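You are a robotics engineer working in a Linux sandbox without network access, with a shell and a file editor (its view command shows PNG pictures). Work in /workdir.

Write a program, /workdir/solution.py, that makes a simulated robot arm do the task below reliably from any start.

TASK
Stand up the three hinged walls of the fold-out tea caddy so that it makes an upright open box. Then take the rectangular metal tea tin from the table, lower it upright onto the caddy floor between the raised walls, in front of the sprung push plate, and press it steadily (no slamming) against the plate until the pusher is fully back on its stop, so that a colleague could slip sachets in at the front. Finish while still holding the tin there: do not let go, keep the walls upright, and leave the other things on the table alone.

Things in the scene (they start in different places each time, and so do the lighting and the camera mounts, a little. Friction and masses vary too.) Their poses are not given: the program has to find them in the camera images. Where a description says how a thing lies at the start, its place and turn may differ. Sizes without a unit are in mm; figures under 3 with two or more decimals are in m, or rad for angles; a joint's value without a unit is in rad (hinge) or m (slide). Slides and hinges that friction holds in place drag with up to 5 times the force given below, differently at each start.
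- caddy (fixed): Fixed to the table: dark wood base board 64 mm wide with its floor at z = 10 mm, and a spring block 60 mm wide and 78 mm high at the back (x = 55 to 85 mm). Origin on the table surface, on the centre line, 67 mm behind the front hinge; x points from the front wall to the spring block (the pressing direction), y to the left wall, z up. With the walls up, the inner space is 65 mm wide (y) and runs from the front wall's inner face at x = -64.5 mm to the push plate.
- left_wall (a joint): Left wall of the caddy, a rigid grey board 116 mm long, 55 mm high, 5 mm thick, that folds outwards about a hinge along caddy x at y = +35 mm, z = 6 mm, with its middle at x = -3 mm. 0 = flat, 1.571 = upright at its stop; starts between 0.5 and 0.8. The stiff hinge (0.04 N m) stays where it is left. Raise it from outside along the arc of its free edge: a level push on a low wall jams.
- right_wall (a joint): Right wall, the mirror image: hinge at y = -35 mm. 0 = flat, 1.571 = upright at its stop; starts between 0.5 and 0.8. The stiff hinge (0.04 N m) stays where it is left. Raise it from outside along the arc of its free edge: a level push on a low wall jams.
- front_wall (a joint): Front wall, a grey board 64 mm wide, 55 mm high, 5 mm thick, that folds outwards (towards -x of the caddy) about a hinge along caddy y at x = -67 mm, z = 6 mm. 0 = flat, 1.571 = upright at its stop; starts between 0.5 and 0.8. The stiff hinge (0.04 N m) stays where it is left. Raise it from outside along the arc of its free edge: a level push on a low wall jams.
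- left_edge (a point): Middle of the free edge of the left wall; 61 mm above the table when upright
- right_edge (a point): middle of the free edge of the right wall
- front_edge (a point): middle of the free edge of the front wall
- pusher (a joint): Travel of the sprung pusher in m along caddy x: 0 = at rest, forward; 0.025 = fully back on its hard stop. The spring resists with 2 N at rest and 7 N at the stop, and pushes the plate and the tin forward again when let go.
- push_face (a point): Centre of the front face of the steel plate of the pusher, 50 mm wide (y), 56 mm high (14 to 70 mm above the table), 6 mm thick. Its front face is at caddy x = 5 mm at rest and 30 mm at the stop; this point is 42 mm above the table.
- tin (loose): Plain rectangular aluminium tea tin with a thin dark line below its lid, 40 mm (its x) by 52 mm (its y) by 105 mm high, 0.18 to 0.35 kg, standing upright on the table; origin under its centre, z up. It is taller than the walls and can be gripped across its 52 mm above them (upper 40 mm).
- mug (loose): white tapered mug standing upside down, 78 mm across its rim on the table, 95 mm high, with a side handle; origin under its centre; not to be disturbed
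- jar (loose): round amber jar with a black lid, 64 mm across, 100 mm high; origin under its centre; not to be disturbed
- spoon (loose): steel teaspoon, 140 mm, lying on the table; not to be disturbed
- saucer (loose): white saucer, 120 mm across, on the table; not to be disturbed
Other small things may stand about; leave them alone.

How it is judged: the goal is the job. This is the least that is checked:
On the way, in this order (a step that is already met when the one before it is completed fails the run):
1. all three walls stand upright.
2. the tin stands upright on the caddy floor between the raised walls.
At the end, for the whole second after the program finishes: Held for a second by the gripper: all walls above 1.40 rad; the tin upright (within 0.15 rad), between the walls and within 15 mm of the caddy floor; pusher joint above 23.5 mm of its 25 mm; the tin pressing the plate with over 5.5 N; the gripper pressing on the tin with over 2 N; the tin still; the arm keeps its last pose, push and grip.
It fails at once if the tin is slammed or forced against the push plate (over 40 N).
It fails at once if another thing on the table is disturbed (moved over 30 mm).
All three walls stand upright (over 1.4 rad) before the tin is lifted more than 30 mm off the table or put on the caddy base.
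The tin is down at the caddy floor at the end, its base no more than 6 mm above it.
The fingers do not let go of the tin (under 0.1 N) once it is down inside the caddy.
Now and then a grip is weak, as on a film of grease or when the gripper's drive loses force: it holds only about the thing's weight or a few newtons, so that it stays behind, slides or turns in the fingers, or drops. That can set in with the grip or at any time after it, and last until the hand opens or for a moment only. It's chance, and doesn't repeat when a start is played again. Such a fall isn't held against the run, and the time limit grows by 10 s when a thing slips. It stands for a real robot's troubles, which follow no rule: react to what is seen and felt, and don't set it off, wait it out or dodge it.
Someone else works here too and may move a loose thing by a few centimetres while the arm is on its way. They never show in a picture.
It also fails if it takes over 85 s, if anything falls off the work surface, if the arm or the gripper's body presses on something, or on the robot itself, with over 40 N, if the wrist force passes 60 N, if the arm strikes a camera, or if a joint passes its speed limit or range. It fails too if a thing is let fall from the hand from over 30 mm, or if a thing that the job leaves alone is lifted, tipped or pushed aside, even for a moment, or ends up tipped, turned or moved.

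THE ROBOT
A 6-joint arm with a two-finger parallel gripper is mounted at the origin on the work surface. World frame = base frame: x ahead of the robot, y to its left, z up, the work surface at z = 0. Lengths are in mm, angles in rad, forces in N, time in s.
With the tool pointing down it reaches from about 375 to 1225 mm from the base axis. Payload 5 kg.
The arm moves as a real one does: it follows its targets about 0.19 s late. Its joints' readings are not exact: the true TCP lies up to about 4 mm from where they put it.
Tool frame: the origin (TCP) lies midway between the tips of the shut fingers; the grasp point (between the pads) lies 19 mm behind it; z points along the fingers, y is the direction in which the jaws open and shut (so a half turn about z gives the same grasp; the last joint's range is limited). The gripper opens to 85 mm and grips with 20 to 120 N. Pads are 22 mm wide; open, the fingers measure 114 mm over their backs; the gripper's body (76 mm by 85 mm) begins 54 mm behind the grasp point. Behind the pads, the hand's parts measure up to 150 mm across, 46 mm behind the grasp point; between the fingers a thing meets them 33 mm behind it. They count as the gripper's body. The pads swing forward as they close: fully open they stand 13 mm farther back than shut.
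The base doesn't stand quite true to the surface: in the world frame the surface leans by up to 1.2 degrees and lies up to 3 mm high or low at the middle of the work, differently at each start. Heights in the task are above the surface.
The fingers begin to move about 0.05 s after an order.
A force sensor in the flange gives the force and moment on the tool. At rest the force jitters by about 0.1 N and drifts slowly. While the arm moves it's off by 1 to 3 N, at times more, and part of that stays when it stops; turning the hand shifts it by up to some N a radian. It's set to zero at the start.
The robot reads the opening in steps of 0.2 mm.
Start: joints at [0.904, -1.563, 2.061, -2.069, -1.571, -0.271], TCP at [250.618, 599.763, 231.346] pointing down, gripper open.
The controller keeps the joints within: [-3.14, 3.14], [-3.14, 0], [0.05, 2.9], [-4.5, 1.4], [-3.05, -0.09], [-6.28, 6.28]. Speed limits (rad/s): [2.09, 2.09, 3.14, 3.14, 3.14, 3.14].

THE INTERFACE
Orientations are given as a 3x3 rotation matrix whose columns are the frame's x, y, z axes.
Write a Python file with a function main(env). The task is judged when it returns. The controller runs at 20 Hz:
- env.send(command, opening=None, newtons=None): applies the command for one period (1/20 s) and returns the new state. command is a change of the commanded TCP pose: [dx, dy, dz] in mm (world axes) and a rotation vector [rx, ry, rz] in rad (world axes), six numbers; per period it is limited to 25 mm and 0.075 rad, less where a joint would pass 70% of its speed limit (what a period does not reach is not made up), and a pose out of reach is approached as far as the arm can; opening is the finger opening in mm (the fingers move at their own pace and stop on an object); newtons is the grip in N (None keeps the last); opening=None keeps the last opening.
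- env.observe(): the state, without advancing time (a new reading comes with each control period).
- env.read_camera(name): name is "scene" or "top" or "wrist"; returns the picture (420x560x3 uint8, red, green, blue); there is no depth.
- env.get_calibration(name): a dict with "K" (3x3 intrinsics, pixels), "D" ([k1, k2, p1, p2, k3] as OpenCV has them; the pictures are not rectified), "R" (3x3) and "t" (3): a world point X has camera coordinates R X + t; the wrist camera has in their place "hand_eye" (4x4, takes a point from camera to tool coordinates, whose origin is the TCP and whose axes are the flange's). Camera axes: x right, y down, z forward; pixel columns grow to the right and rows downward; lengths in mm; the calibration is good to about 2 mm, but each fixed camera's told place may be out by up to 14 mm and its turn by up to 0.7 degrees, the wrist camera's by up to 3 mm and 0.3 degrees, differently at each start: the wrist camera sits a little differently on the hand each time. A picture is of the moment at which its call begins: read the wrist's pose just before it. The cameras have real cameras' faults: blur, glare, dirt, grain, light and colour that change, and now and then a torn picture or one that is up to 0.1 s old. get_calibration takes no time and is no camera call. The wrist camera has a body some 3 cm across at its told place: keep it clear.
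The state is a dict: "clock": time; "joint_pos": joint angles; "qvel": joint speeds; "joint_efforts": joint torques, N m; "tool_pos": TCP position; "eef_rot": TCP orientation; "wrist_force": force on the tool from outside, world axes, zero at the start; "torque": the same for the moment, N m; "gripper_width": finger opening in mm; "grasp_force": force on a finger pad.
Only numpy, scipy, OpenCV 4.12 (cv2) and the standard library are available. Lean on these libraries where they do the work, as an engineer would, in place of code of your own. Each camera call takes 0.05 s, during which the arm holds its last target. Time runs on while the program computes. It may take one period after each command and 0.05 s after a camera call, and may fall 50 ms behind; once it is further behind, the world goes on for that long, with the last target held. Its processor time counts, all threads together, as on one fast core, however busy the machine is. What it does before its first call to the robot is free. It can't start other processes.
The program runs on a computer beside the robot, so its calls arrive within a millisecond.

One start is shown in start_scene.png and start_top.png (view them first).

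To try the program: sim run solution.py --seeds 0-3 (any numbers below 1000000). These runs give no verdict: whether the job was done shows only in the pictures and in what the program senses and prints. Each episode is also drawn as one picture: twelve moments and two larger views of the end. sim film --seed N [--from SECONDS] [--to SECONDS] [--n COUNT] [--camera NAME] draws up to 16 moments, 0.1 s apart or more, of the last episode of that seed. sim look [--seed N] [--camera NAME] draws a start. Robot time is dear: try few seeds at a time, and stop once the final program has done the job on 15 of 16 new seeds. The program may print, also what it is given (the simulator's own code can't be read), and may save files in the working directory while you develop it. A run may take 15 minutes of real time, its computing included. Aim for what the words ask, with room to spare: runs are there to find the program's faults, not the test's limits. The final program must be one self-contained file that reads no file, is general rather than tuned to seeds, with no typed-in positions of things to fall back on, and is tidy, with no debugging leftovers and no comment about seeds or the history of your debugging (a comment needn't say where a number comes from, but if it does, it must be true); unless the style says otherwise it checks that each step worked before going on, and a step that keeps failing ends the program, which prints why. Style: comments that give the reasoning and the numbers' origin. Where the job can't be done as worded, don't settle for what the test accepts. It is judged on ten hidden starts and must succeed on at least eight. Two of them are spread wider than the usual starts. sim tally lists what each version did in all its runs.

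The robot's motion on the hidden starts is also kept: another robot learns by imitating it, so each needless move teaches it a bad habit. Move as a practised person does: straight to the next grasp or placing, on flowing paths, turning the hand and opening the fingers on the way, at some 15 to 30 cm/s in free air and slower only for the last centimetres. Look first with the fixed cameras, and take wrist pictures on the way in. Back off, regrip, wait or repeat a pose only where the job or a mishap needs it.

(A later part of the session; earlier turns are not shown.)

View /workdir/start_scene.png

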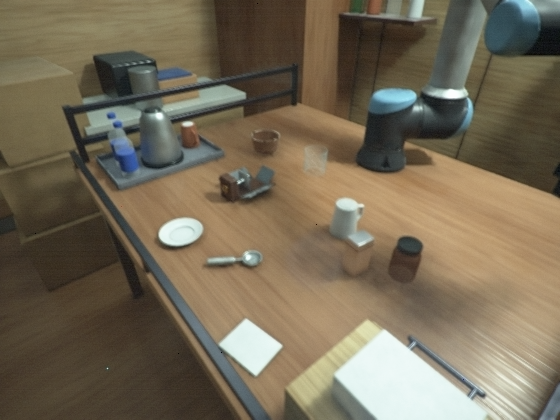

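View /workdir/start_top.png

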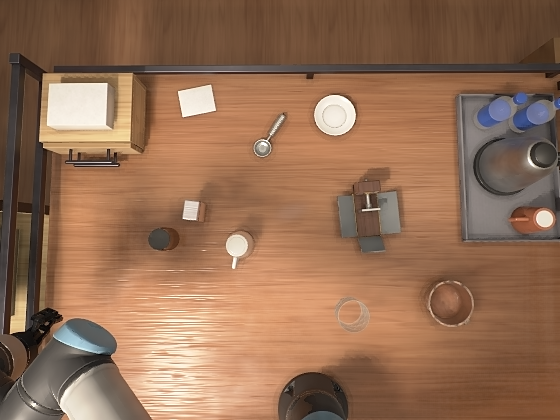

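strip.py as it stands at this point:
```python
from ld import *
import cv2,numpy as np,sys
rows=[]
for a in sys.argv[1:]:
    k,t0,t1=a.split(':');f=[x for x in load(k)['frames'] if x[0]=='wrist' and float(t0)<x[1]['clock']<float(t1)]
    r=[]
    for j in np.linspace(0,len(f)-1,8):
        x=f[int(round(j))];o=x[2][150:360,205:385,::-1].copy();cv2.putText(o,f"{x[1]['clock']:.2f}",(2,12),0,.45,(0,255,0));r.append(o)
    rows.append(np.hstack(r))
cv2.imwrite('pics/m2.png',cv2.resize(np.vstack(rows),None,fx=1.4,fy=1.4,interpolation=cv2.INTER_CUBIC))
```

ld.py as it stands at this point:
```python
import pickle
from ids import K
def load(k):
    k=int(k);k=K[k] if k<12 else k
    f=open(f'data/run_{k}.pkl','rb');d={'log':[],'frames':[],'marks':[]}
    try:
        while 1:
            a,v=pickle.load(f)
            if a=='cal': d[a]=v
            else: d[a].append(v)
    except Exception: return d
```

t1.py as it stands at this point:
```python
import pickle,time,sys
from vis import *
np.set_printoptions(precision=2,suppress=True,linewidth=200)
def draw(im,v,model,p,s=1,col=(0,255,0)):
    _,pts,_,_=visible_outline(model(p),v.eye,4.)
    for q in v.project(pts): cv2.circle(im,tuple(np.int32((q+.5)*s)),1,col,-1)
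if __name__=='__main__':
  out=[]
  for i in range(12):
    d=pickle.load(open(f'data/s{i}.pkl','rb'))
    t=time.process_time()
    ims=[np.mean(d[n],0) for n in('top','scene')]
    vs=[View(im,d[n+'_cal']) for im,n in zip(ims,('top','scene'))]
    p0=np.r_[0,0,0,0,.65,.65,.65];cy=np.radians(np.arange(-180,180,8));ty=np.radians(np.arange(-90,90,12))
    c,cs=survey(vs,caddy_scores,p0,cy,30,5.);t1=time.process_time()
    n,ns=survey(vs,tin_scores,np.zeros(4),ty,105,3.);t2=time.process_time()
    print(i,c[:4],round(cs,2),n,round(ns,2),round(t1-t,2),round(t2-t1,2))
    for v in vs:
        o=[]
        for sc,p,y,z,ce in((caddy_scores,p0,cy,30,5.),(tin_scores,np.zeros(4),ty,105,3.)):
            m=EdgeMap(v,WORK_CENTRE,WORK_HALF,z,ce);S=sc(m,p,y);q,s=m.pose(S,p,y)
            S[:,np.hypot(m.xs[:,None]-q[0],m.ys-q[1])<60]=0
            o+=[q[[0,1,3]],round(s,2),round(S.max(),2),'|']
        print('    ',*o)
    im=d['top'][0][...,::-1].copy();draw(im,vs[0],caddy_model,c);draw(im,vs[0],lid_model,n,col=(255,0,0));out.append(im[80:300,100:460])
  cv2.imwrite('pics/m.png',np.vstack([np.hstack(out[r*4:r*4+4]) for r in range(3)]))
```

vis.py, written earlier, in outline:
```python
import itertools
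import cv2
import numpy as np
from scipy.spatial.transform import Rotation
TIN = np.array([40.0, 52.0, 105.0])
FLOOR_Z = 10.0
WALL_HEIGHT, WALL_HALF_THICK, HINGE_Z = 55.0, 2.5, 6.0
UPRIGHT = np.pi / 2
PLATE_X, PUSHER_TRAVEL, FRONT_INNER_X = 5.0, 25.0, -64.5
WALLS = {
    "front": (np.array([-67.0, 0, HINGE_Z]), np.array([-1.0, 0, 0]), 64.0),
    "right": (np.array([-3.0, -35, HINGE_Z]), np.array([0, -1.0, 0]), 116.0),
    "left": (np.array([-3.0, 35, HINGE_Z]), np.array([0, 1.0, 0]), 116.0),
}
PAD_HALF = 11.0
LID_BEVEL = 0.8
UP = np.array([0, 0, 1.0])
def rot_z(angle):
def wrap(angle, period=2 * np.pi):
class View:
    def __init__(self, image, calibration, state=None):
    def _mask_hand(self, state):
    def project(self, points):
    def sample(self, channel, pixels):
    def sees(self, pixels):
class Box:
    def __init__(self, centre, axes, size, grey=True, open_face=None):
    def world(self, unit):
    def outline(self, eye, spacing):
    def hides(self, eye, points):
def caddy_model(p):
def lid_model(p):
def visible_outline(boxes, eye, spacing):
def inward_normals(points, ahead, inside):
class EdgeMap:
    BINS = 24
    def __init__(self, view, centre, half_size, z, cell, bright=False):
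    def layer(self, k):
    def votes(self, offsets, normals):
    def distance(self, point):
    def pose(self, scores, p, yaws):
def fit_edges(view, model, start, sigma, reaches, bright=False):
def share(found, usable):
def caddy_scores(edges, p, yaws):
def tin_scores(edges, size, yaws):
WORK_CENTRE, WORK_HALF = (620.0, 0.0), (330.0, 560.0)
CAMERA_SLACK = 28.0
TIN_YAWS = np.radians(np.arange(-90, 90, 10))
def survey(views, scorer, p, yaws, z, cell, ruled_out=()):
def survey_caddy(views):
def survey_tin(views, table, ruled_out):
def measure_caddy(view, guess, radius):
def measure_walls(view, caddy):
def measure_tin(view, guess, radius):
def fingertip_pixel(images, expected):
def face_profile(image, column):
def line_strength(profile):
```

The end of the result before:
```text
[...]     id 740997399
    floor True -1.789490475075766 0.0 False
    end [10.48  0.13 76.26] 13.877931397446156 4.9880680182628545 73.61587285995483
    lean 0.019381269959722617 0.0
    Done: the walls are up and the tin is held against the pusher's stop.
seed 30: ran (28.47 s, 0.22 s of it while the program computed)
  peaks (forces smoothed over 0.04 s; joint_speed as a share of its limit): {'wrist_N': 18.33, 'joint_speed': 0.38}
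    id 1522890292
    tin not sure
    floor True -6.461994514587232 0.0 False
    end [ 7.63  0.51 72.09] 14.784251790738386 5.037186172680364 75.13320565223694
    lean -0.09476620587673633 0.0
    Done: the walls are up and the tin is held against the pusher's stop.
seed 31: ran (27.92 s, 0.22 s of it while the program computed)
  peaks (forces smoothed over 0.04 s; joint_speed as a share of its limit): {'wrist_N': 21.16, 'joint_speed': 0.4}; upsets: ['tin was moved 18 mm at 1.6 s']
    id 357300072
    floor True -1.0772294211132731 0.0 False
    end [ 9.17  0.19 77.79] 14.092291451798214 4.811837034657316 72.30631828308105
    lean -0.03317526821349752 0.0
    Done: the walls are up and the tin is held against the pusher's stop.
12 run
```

```bash
cd /workdir; wc -l vis.py mot.py; grep -c "^def \|^class " solution.py; python3 strip.py 3464719689:16.3:19 3464719689:27:33 3881073823:16:30 1792561488:16:30 2386531693:22:26 1522890292:17:30
cat > t7.py <<'E'
from ld import *
from t1 import draw
from vis import *
import sys
np.set_printoptions(precision=2,suppress=True)
def calib(d):
    f=[q for q in d['frames'] if q[0]=='wrist'];cal=dict(d['cal']['wrist'])
    v=View(f[2][2],cal,f[2][1]);tip=v.state['tool_pos']+v.state['eef_rot']@(11,0,0);e=v.project(tip);px,_=fingertip_pixel([q[2] for q in f[:3]],e)
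    H=np.array(cal['hand_eye']);H[:3,3]-=H[:3,:2]@((px-e)/np.diag(v.K)[:2]*(v.R@tip+v.t)[2]);cal['hand_eye']=H
    return f,cal
def grasp(d):
    M={}
    for t,m in d['marks']: M.setdefault(m,t)
    s=[s for s,p in d['log'] if s['clock']>=M['grip']][0];return M,np.r_[s['tool_pos']-(0,0,68),np.arctan2(s['eef_rot'][1,0],s['eef_rot'][0,0])]
if __name__=='__main__':
  rows=[]
  for k in sys.argv[1:]:
    d=load(k);f,cal=calib(d);M,g=grasp(d);r=[];print(k,g)
    for n,s,im in [x for x in f if M['totin']<x[1]['clock']<M['grip']][-4:]:
        v=View(im,cal,s);p=measure_tin(v,g,70);o=cv2.resize(im[...,::-1],None,fx=3,fy=3,interpolation=cv2.INTER_CUBIC)
        if p is not None: draw(o,v,lid_model,p,3)
        r.append(o[520:980,640:1110])
    rows.append(np.hstack(r+[r[0]*0]*(4-len(r))))
  cv2.imwrite('pics/m.png',np.vstack(rows))
E
python3 t7.py 3881073823 1792561488 1522890292 2535586985
```

View /workdir/pics/m2.png

View /workdir/pics/m.png

```text
  435 vis.py
  692 mot.py
 1127 total
35
3881073823 [612.6  207.78  -2.04   0.6 ]
tin [612.92 208.52   4.07   0.6 ] [0.82 0.22 0.78 0.77] 0.52
tin [613.62 207.86   0.48   0.63] [0.78 0.86 0.06 0.93] 0.47
tin [611.36 207.45  -5.48   0.61] [0.86 0.82 0.   0.92] 0.64
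tin [609.4  207.06  -8.52   0.63] [0.86 0.8  0.15 0.91] 0.67
1792561488 [550.82 325.84   1.62   0.81]
tin [551.52 324.01   7.15   0.83] [0.69 0.87 0.69 0.8 ] 0.62
tin [551.19 324.68   0.29   0.82] [0.41 0.89 0.9  0.72] 0.63
tin [550.68 325.45  -0.36   0.81] [0.56 0.89 0.89 0.31] 0.61
tin [549.84 324.45  -3.08   0.8 ] [0.84 0.9  0.87 0.21] 0.63
1522890292 [583.68 231.87 -16.23   1.32]
tin [584.19 234.02 -19.06   1.33] [0.   0.89 0.9  0.92] 0.64
tin [583.63 232.86 -17.67   1.33] [0.22 0.89 0.91 0.9 ] 0.65
tin [583.01 231.49 -17.98   1.32] [0.84 0.9  0.89 0.9 ] 0.67
tin [583.07 231.52 -17.98   1.32] [0.82 0.91 0.89 0.91] 0.67
2535586985 [497.23 263.7  -15.53   0.67]
tin [498.2  267.38 -12.38   0.65] [0.78 0.85 0.2  0.92] 0.51
tin [498.32 264.06 -15.84   0.67] [0.79 0.7  0.9  0.88] 0.49
tin [497.09 263.66 -16.62   0.67] [0.77 0.68 0.88 0.7 ] 0.46
tin [496.22 263.24 -17.16   0.67] [0.82 0.75 0.86 0.91] 0.44
```

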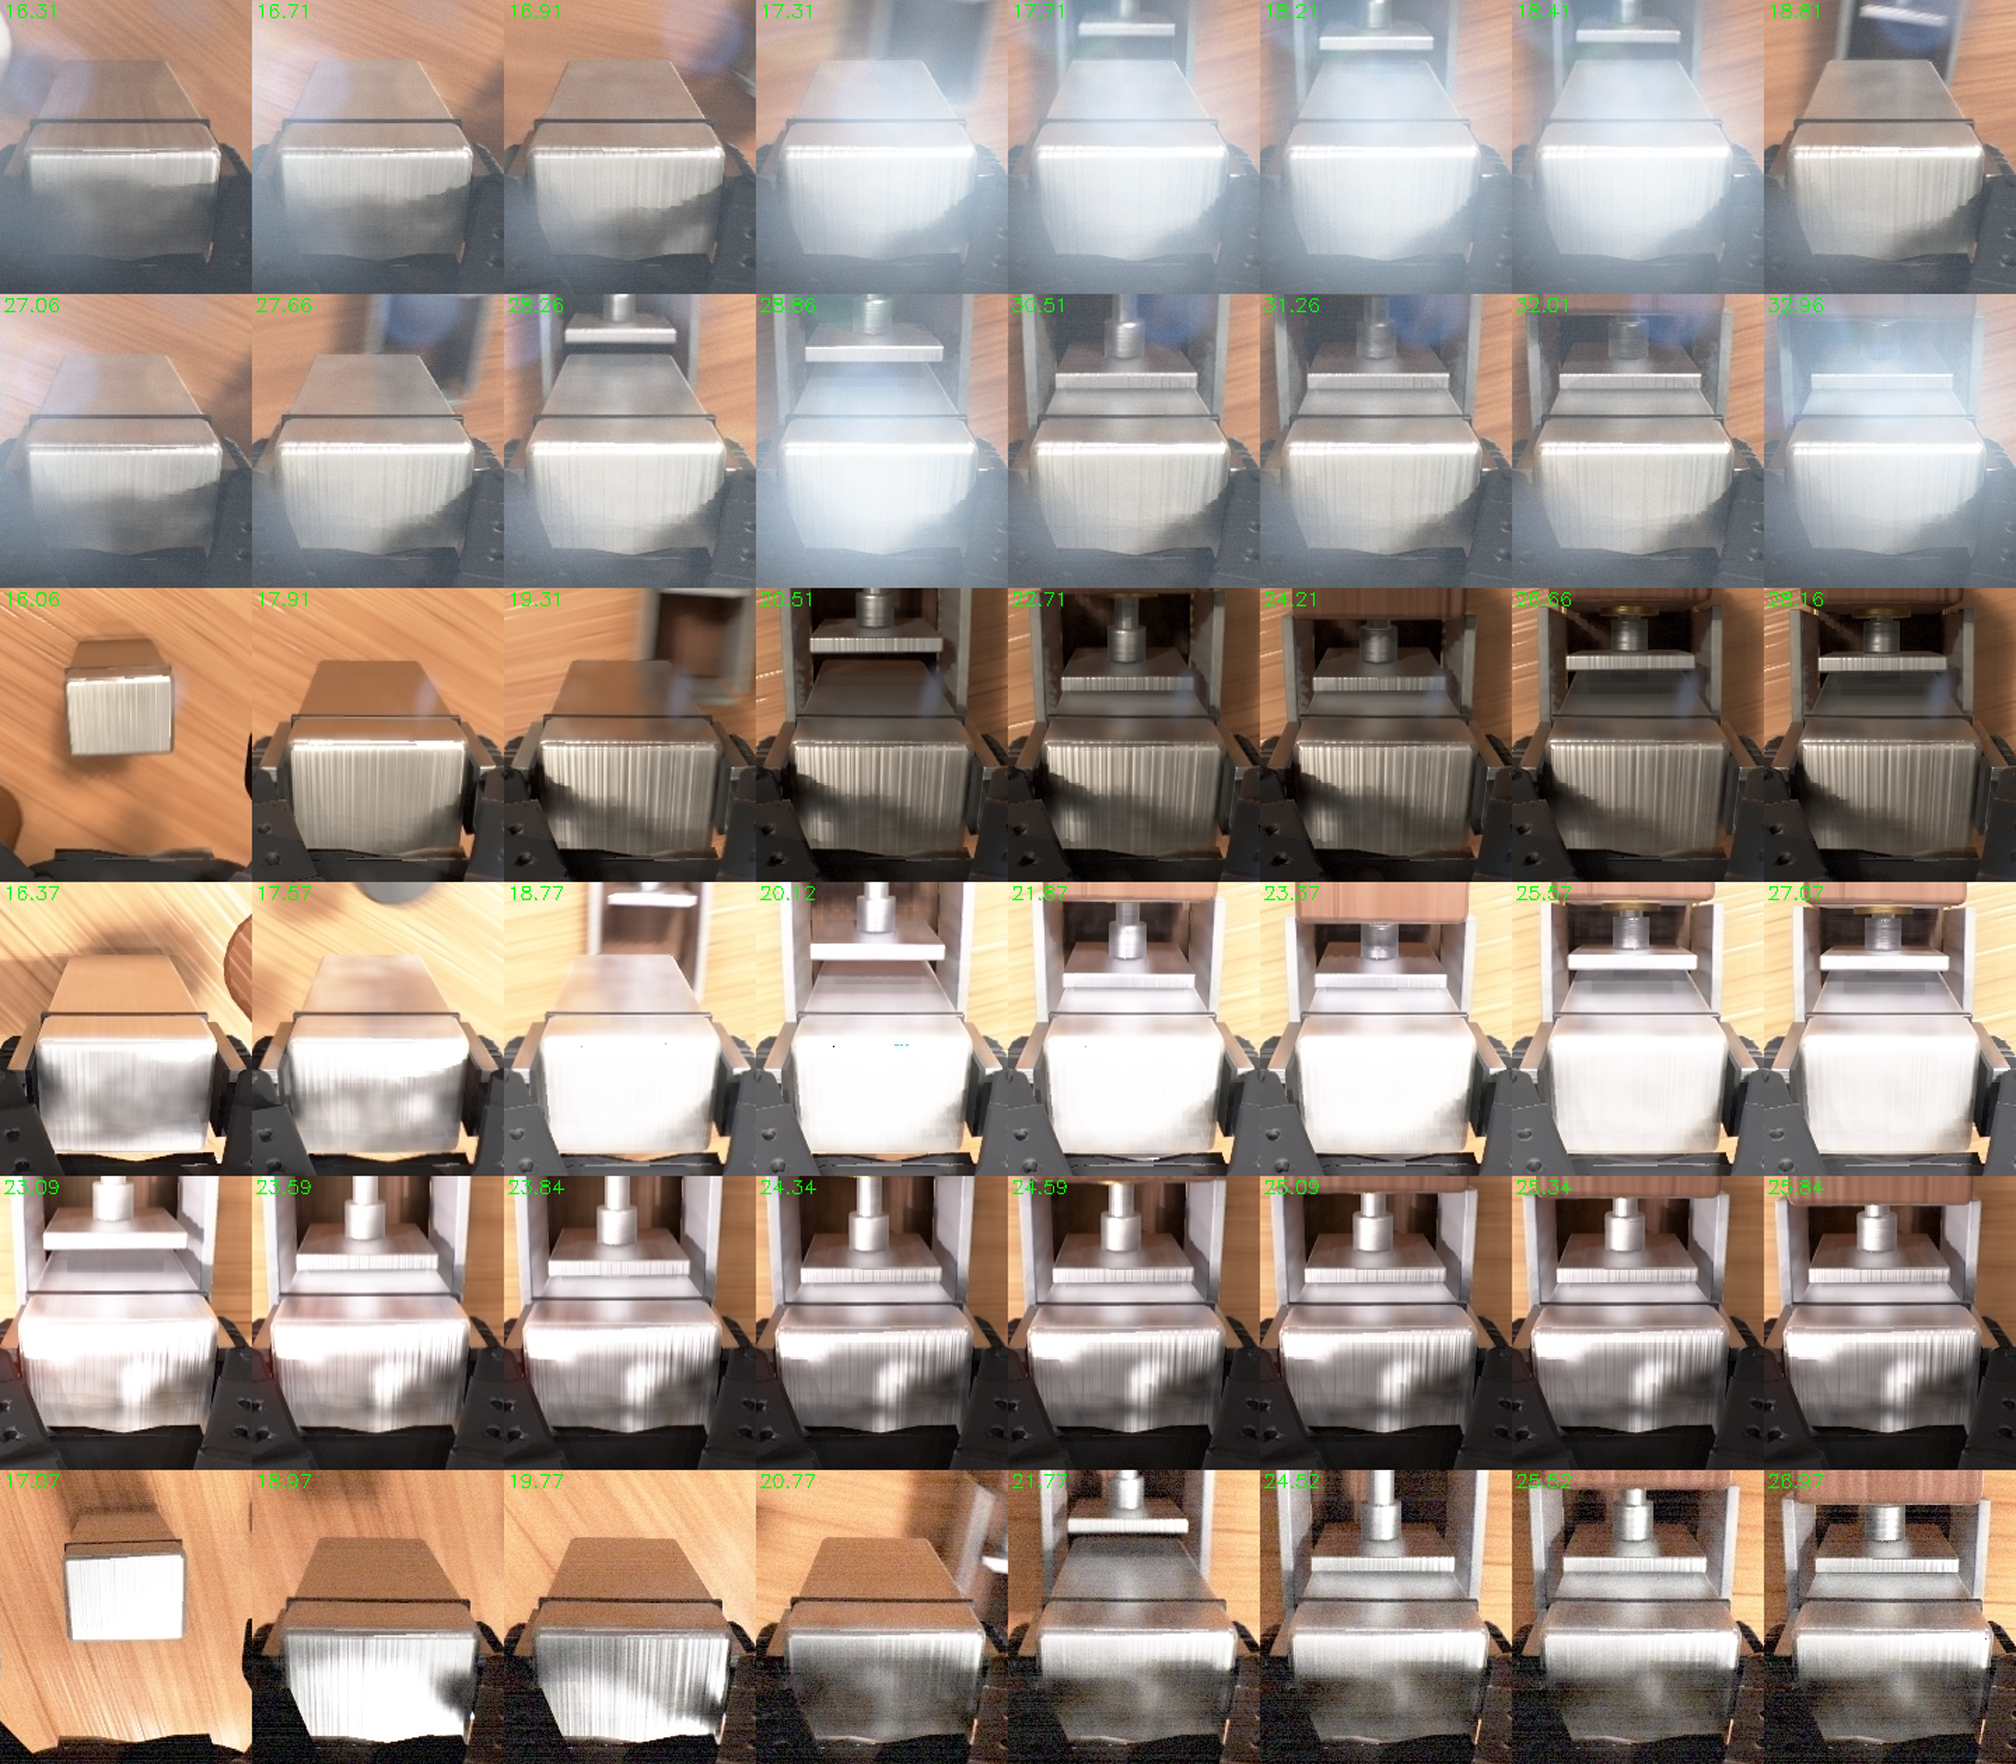

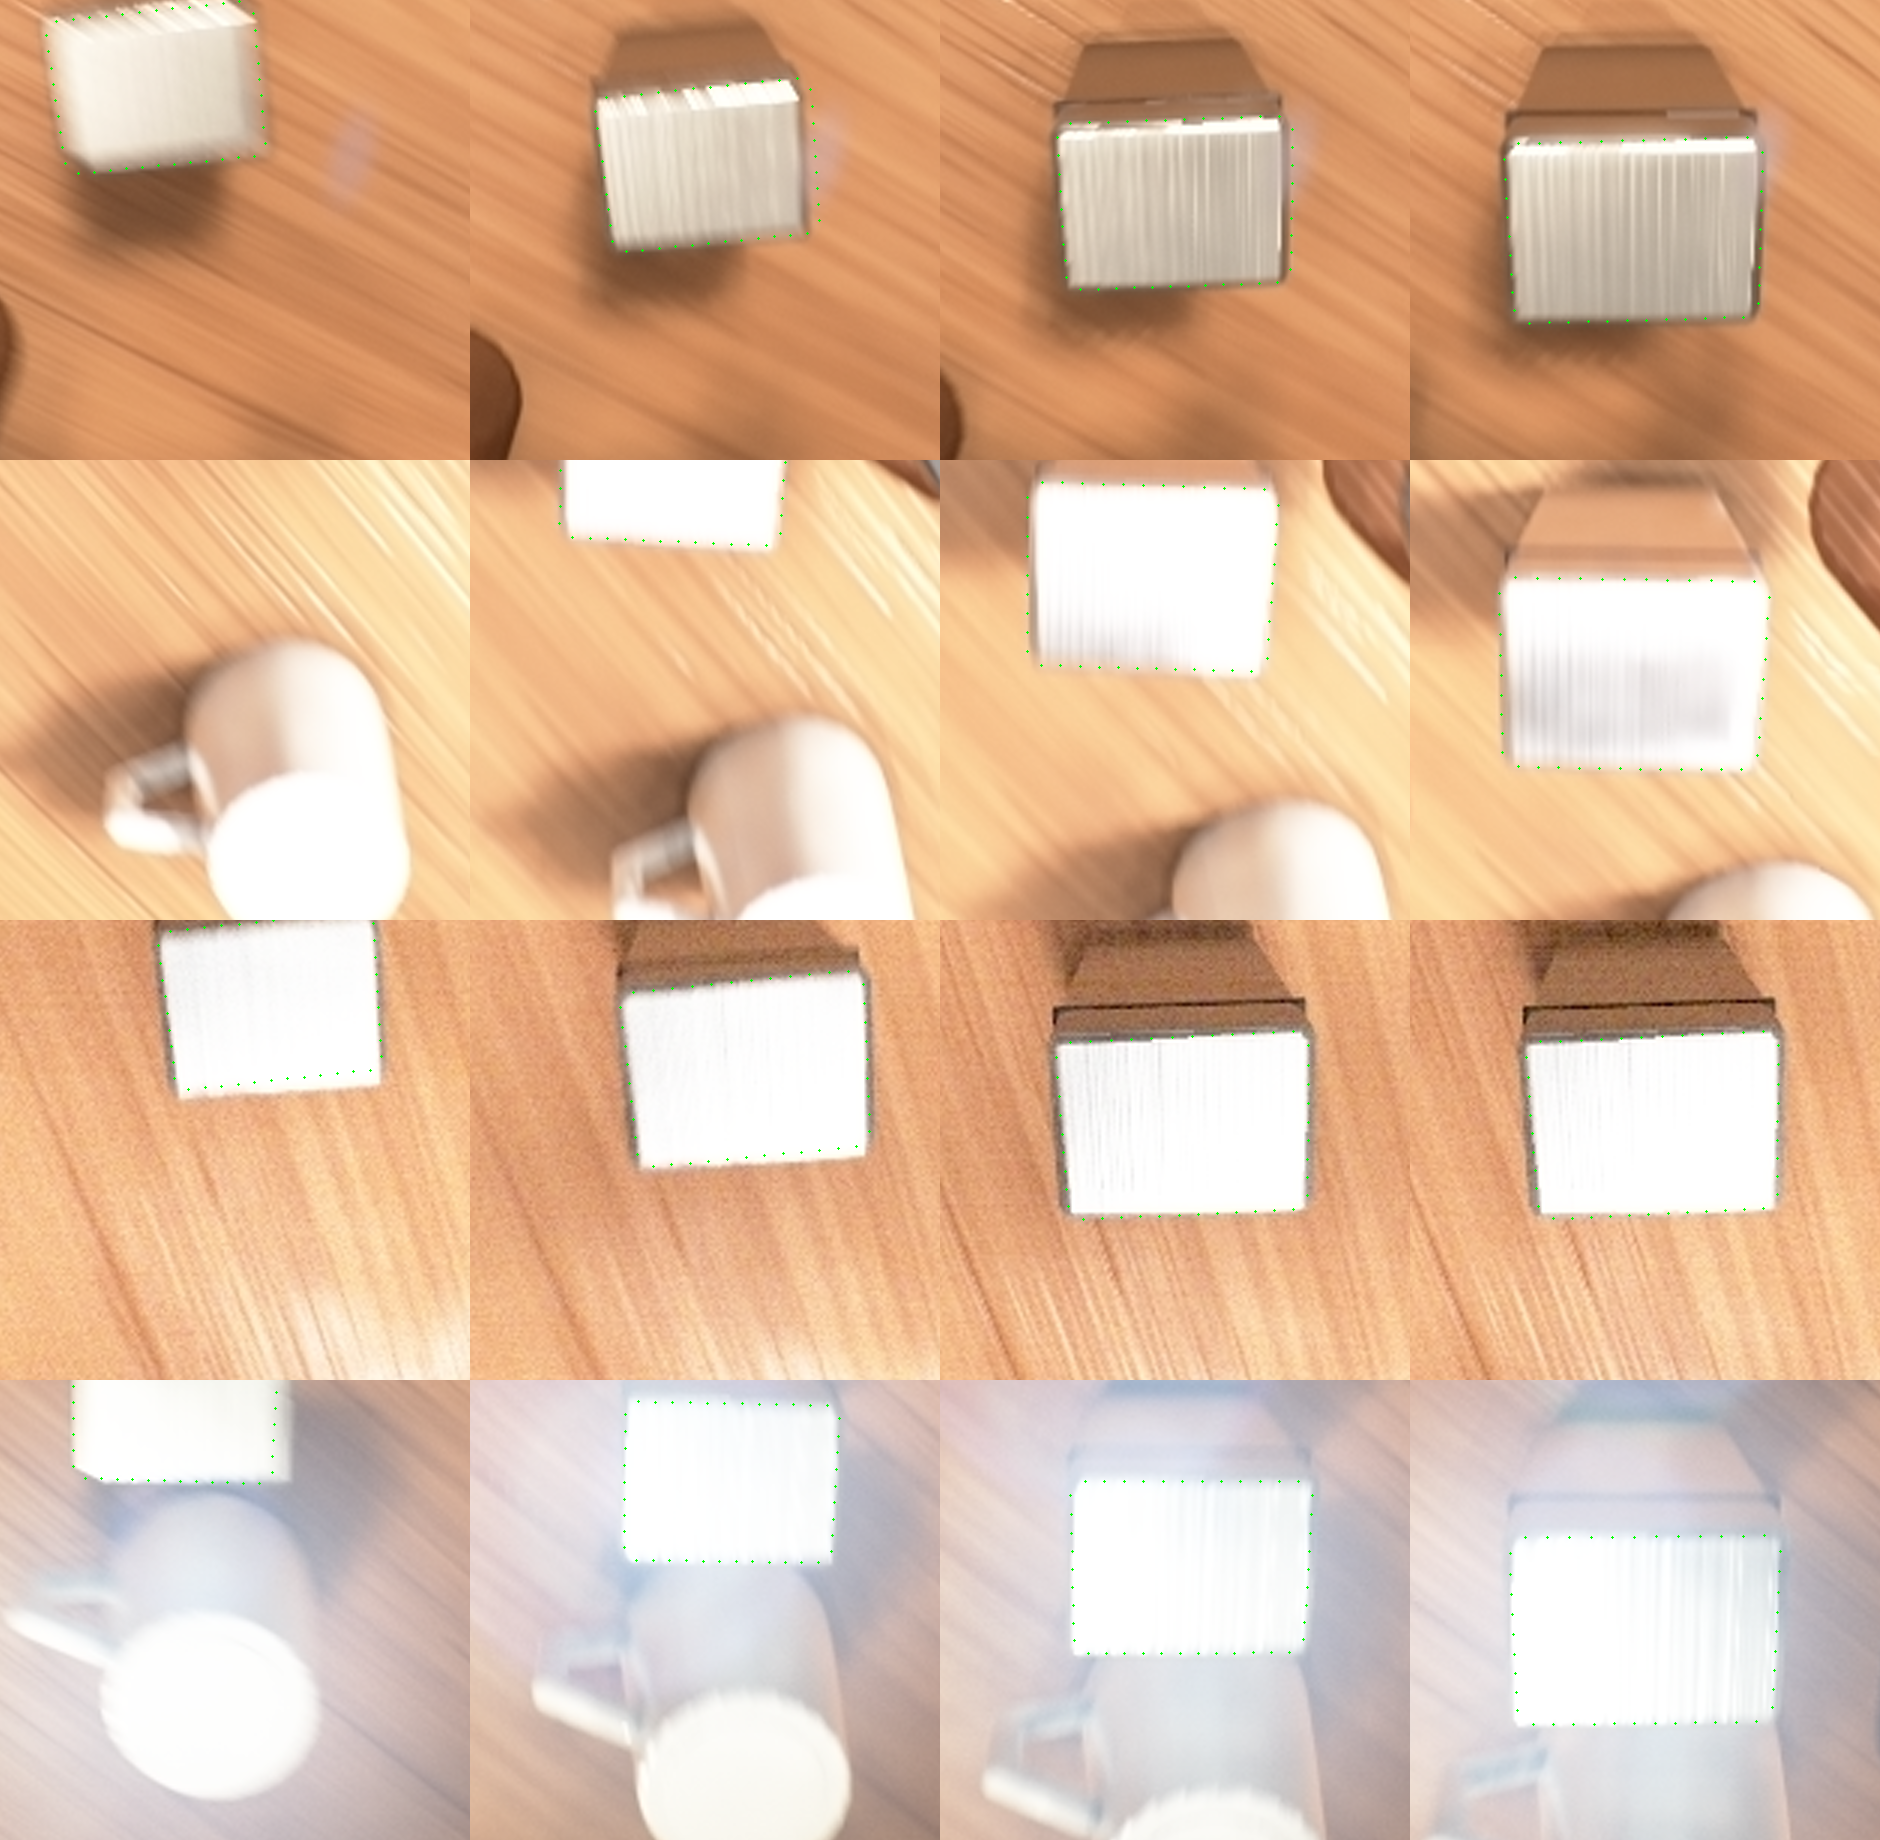

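```bash
cd /workdir; cat > t8.py <<'E'
from t7 import *
import glob,os
def plate_gap(profile,row):
    step=np.abs(np.roll(profile,-1)-np.roll(profile,1))
    rows=np.arange(row-36,row-4)
    far=np.max([step[rows-k] for k in (9,10,11)],0)
    sc=np.sqrt(step[rows]*far)
    return row-rows[sc.argmax()]
for fn in sorted(glob.glob('data/run_*'),key=os.path.getmtime):
    k=fn[9:-4];d=load(k);M=dict((m,t) for t,m in d['marks'])
    if 'press' not in M: continue
    f,cal=calib(d);f=[x for x in f if x[1]['clock']>M['press']+1.0]
    if not f: continue
    v=View(f[0][2],cal,f[0][1]);u,r0=v.project(v.state['tool_pos']+v.state['eef_rot']@(20,0,-20));G=[];S=[]
    for q in f[:22]:
        p=face_profile(q[2],round(u));st=line_strength(p);a=round(r0)-12;row=a+st[a:a+30].argmax();G.append(int(plate_gap(p,row)))
        w=st[row-14:row+25].copy();w[11:18]=0;S.append(st[row]/max(w.max(),1e-3))
    print(k,round(row-r0,1),G,round(min(S),1))
E
python3 t8.py
```

```text
1302475308 -1.0 [21, 21, 21, 20, 20, 20, 20, 20] 13.5
3587606570 0.0 [22, 22, 22, 22, 22, 21, 22, 21, 21, 21] 44.1
1167986001 -0.0 [20, 20, 20, 20, 20, 19, 20, 20, 19, 19] 7.1
2795262839 -2.1 [22, 19, 19, 18, 18, 18, 18, 18, 18] 6.8
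934870400 -1.4 [19, 19, 19, 19, 21, 21, 19, 19, 19] 8.2
377128970 -2.3 [20, 20, 20, 20, 19, 20, 20, 19] 9.1
1436086895 -2.4 [21, 20, 20, 20, 19, 20, 19, 19] 5.7
2107829219 0.0 [20, 20, 20, 20, 20, 20, 20, 20] 13.7
1651479937 -2.5 [19, 19, 19, 19, 19, 19, 19, 18, 18] 5.7
165291326 -0.6 [20, 20, 20, 20, 20, 21, 21, 21, 22] 18.8
3941783845 -0.4 [22, 22, 22, 22, 21, 22, 21, 21] 10.7
3364684488 1.2 [24, 24, 24, 24, 24, 21, 21, 21, 21] 8.1
1853177373 -2.4 [20, 18, 20, 20, 20, 18, 20, 20, 20, 20, 20, 20, 30] 4.0
1722870274 -0.7 [20, 20, 20, 20, 20, 20, 20, 20, 20, 20, 20, 20] 46.4
1792561488 -2.1 [20, 20, 19, 19, 19, 19, 19, 19, 19, 19, 29, 29, 19, 29, 19, 32, 32, 32, 32, 32, 32, 32] 16.7
3881073823 1.0 [19, 18, 18, 18, 18, 18, 18, 18, 18, 18, 18, 19, 18, 19, 19, 34, 34, 34, 34, 34, 33, 33] 8.1
2535586985 -2.6 [19, 19, 19, 19, 19, 19, 18, 19, 19, 19] 6.2
4087894680 -0.9 [19, 19, 19, 19, 19, 19, 19, 19, 19, 19, 19, 19, 19] 15.3
2386531693 4.6 [16, 16, 16, 16, 16, 16, 16, 16, 16, 16, 16, 16, 16, 16, 16] 3.9
918093290 0.4 [21, 21, 21, 21, 21, 21, 21, 21, 21, 21, 21] 13.3
1522890292 -2.9 [21, 20, 21, 21, 21, 21, 21, 20] 14.5
740997399 -0.8 [24, 24, 24, 22, 22, 23, 22, 23, 21, 23, 21, 22] 8.2
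357300072 -2.5 [21, 20, 20, 20, 20, 20, 20, 29, 20, 20, 20] 3.6
3464719689 -0.9 [20, 20, 20, 20, 20, 20, 20, 20, 20, 20, 20, 21, 24, 30, 33, 33, 33, 33, 33, 36, 34, 35] 7.2
```

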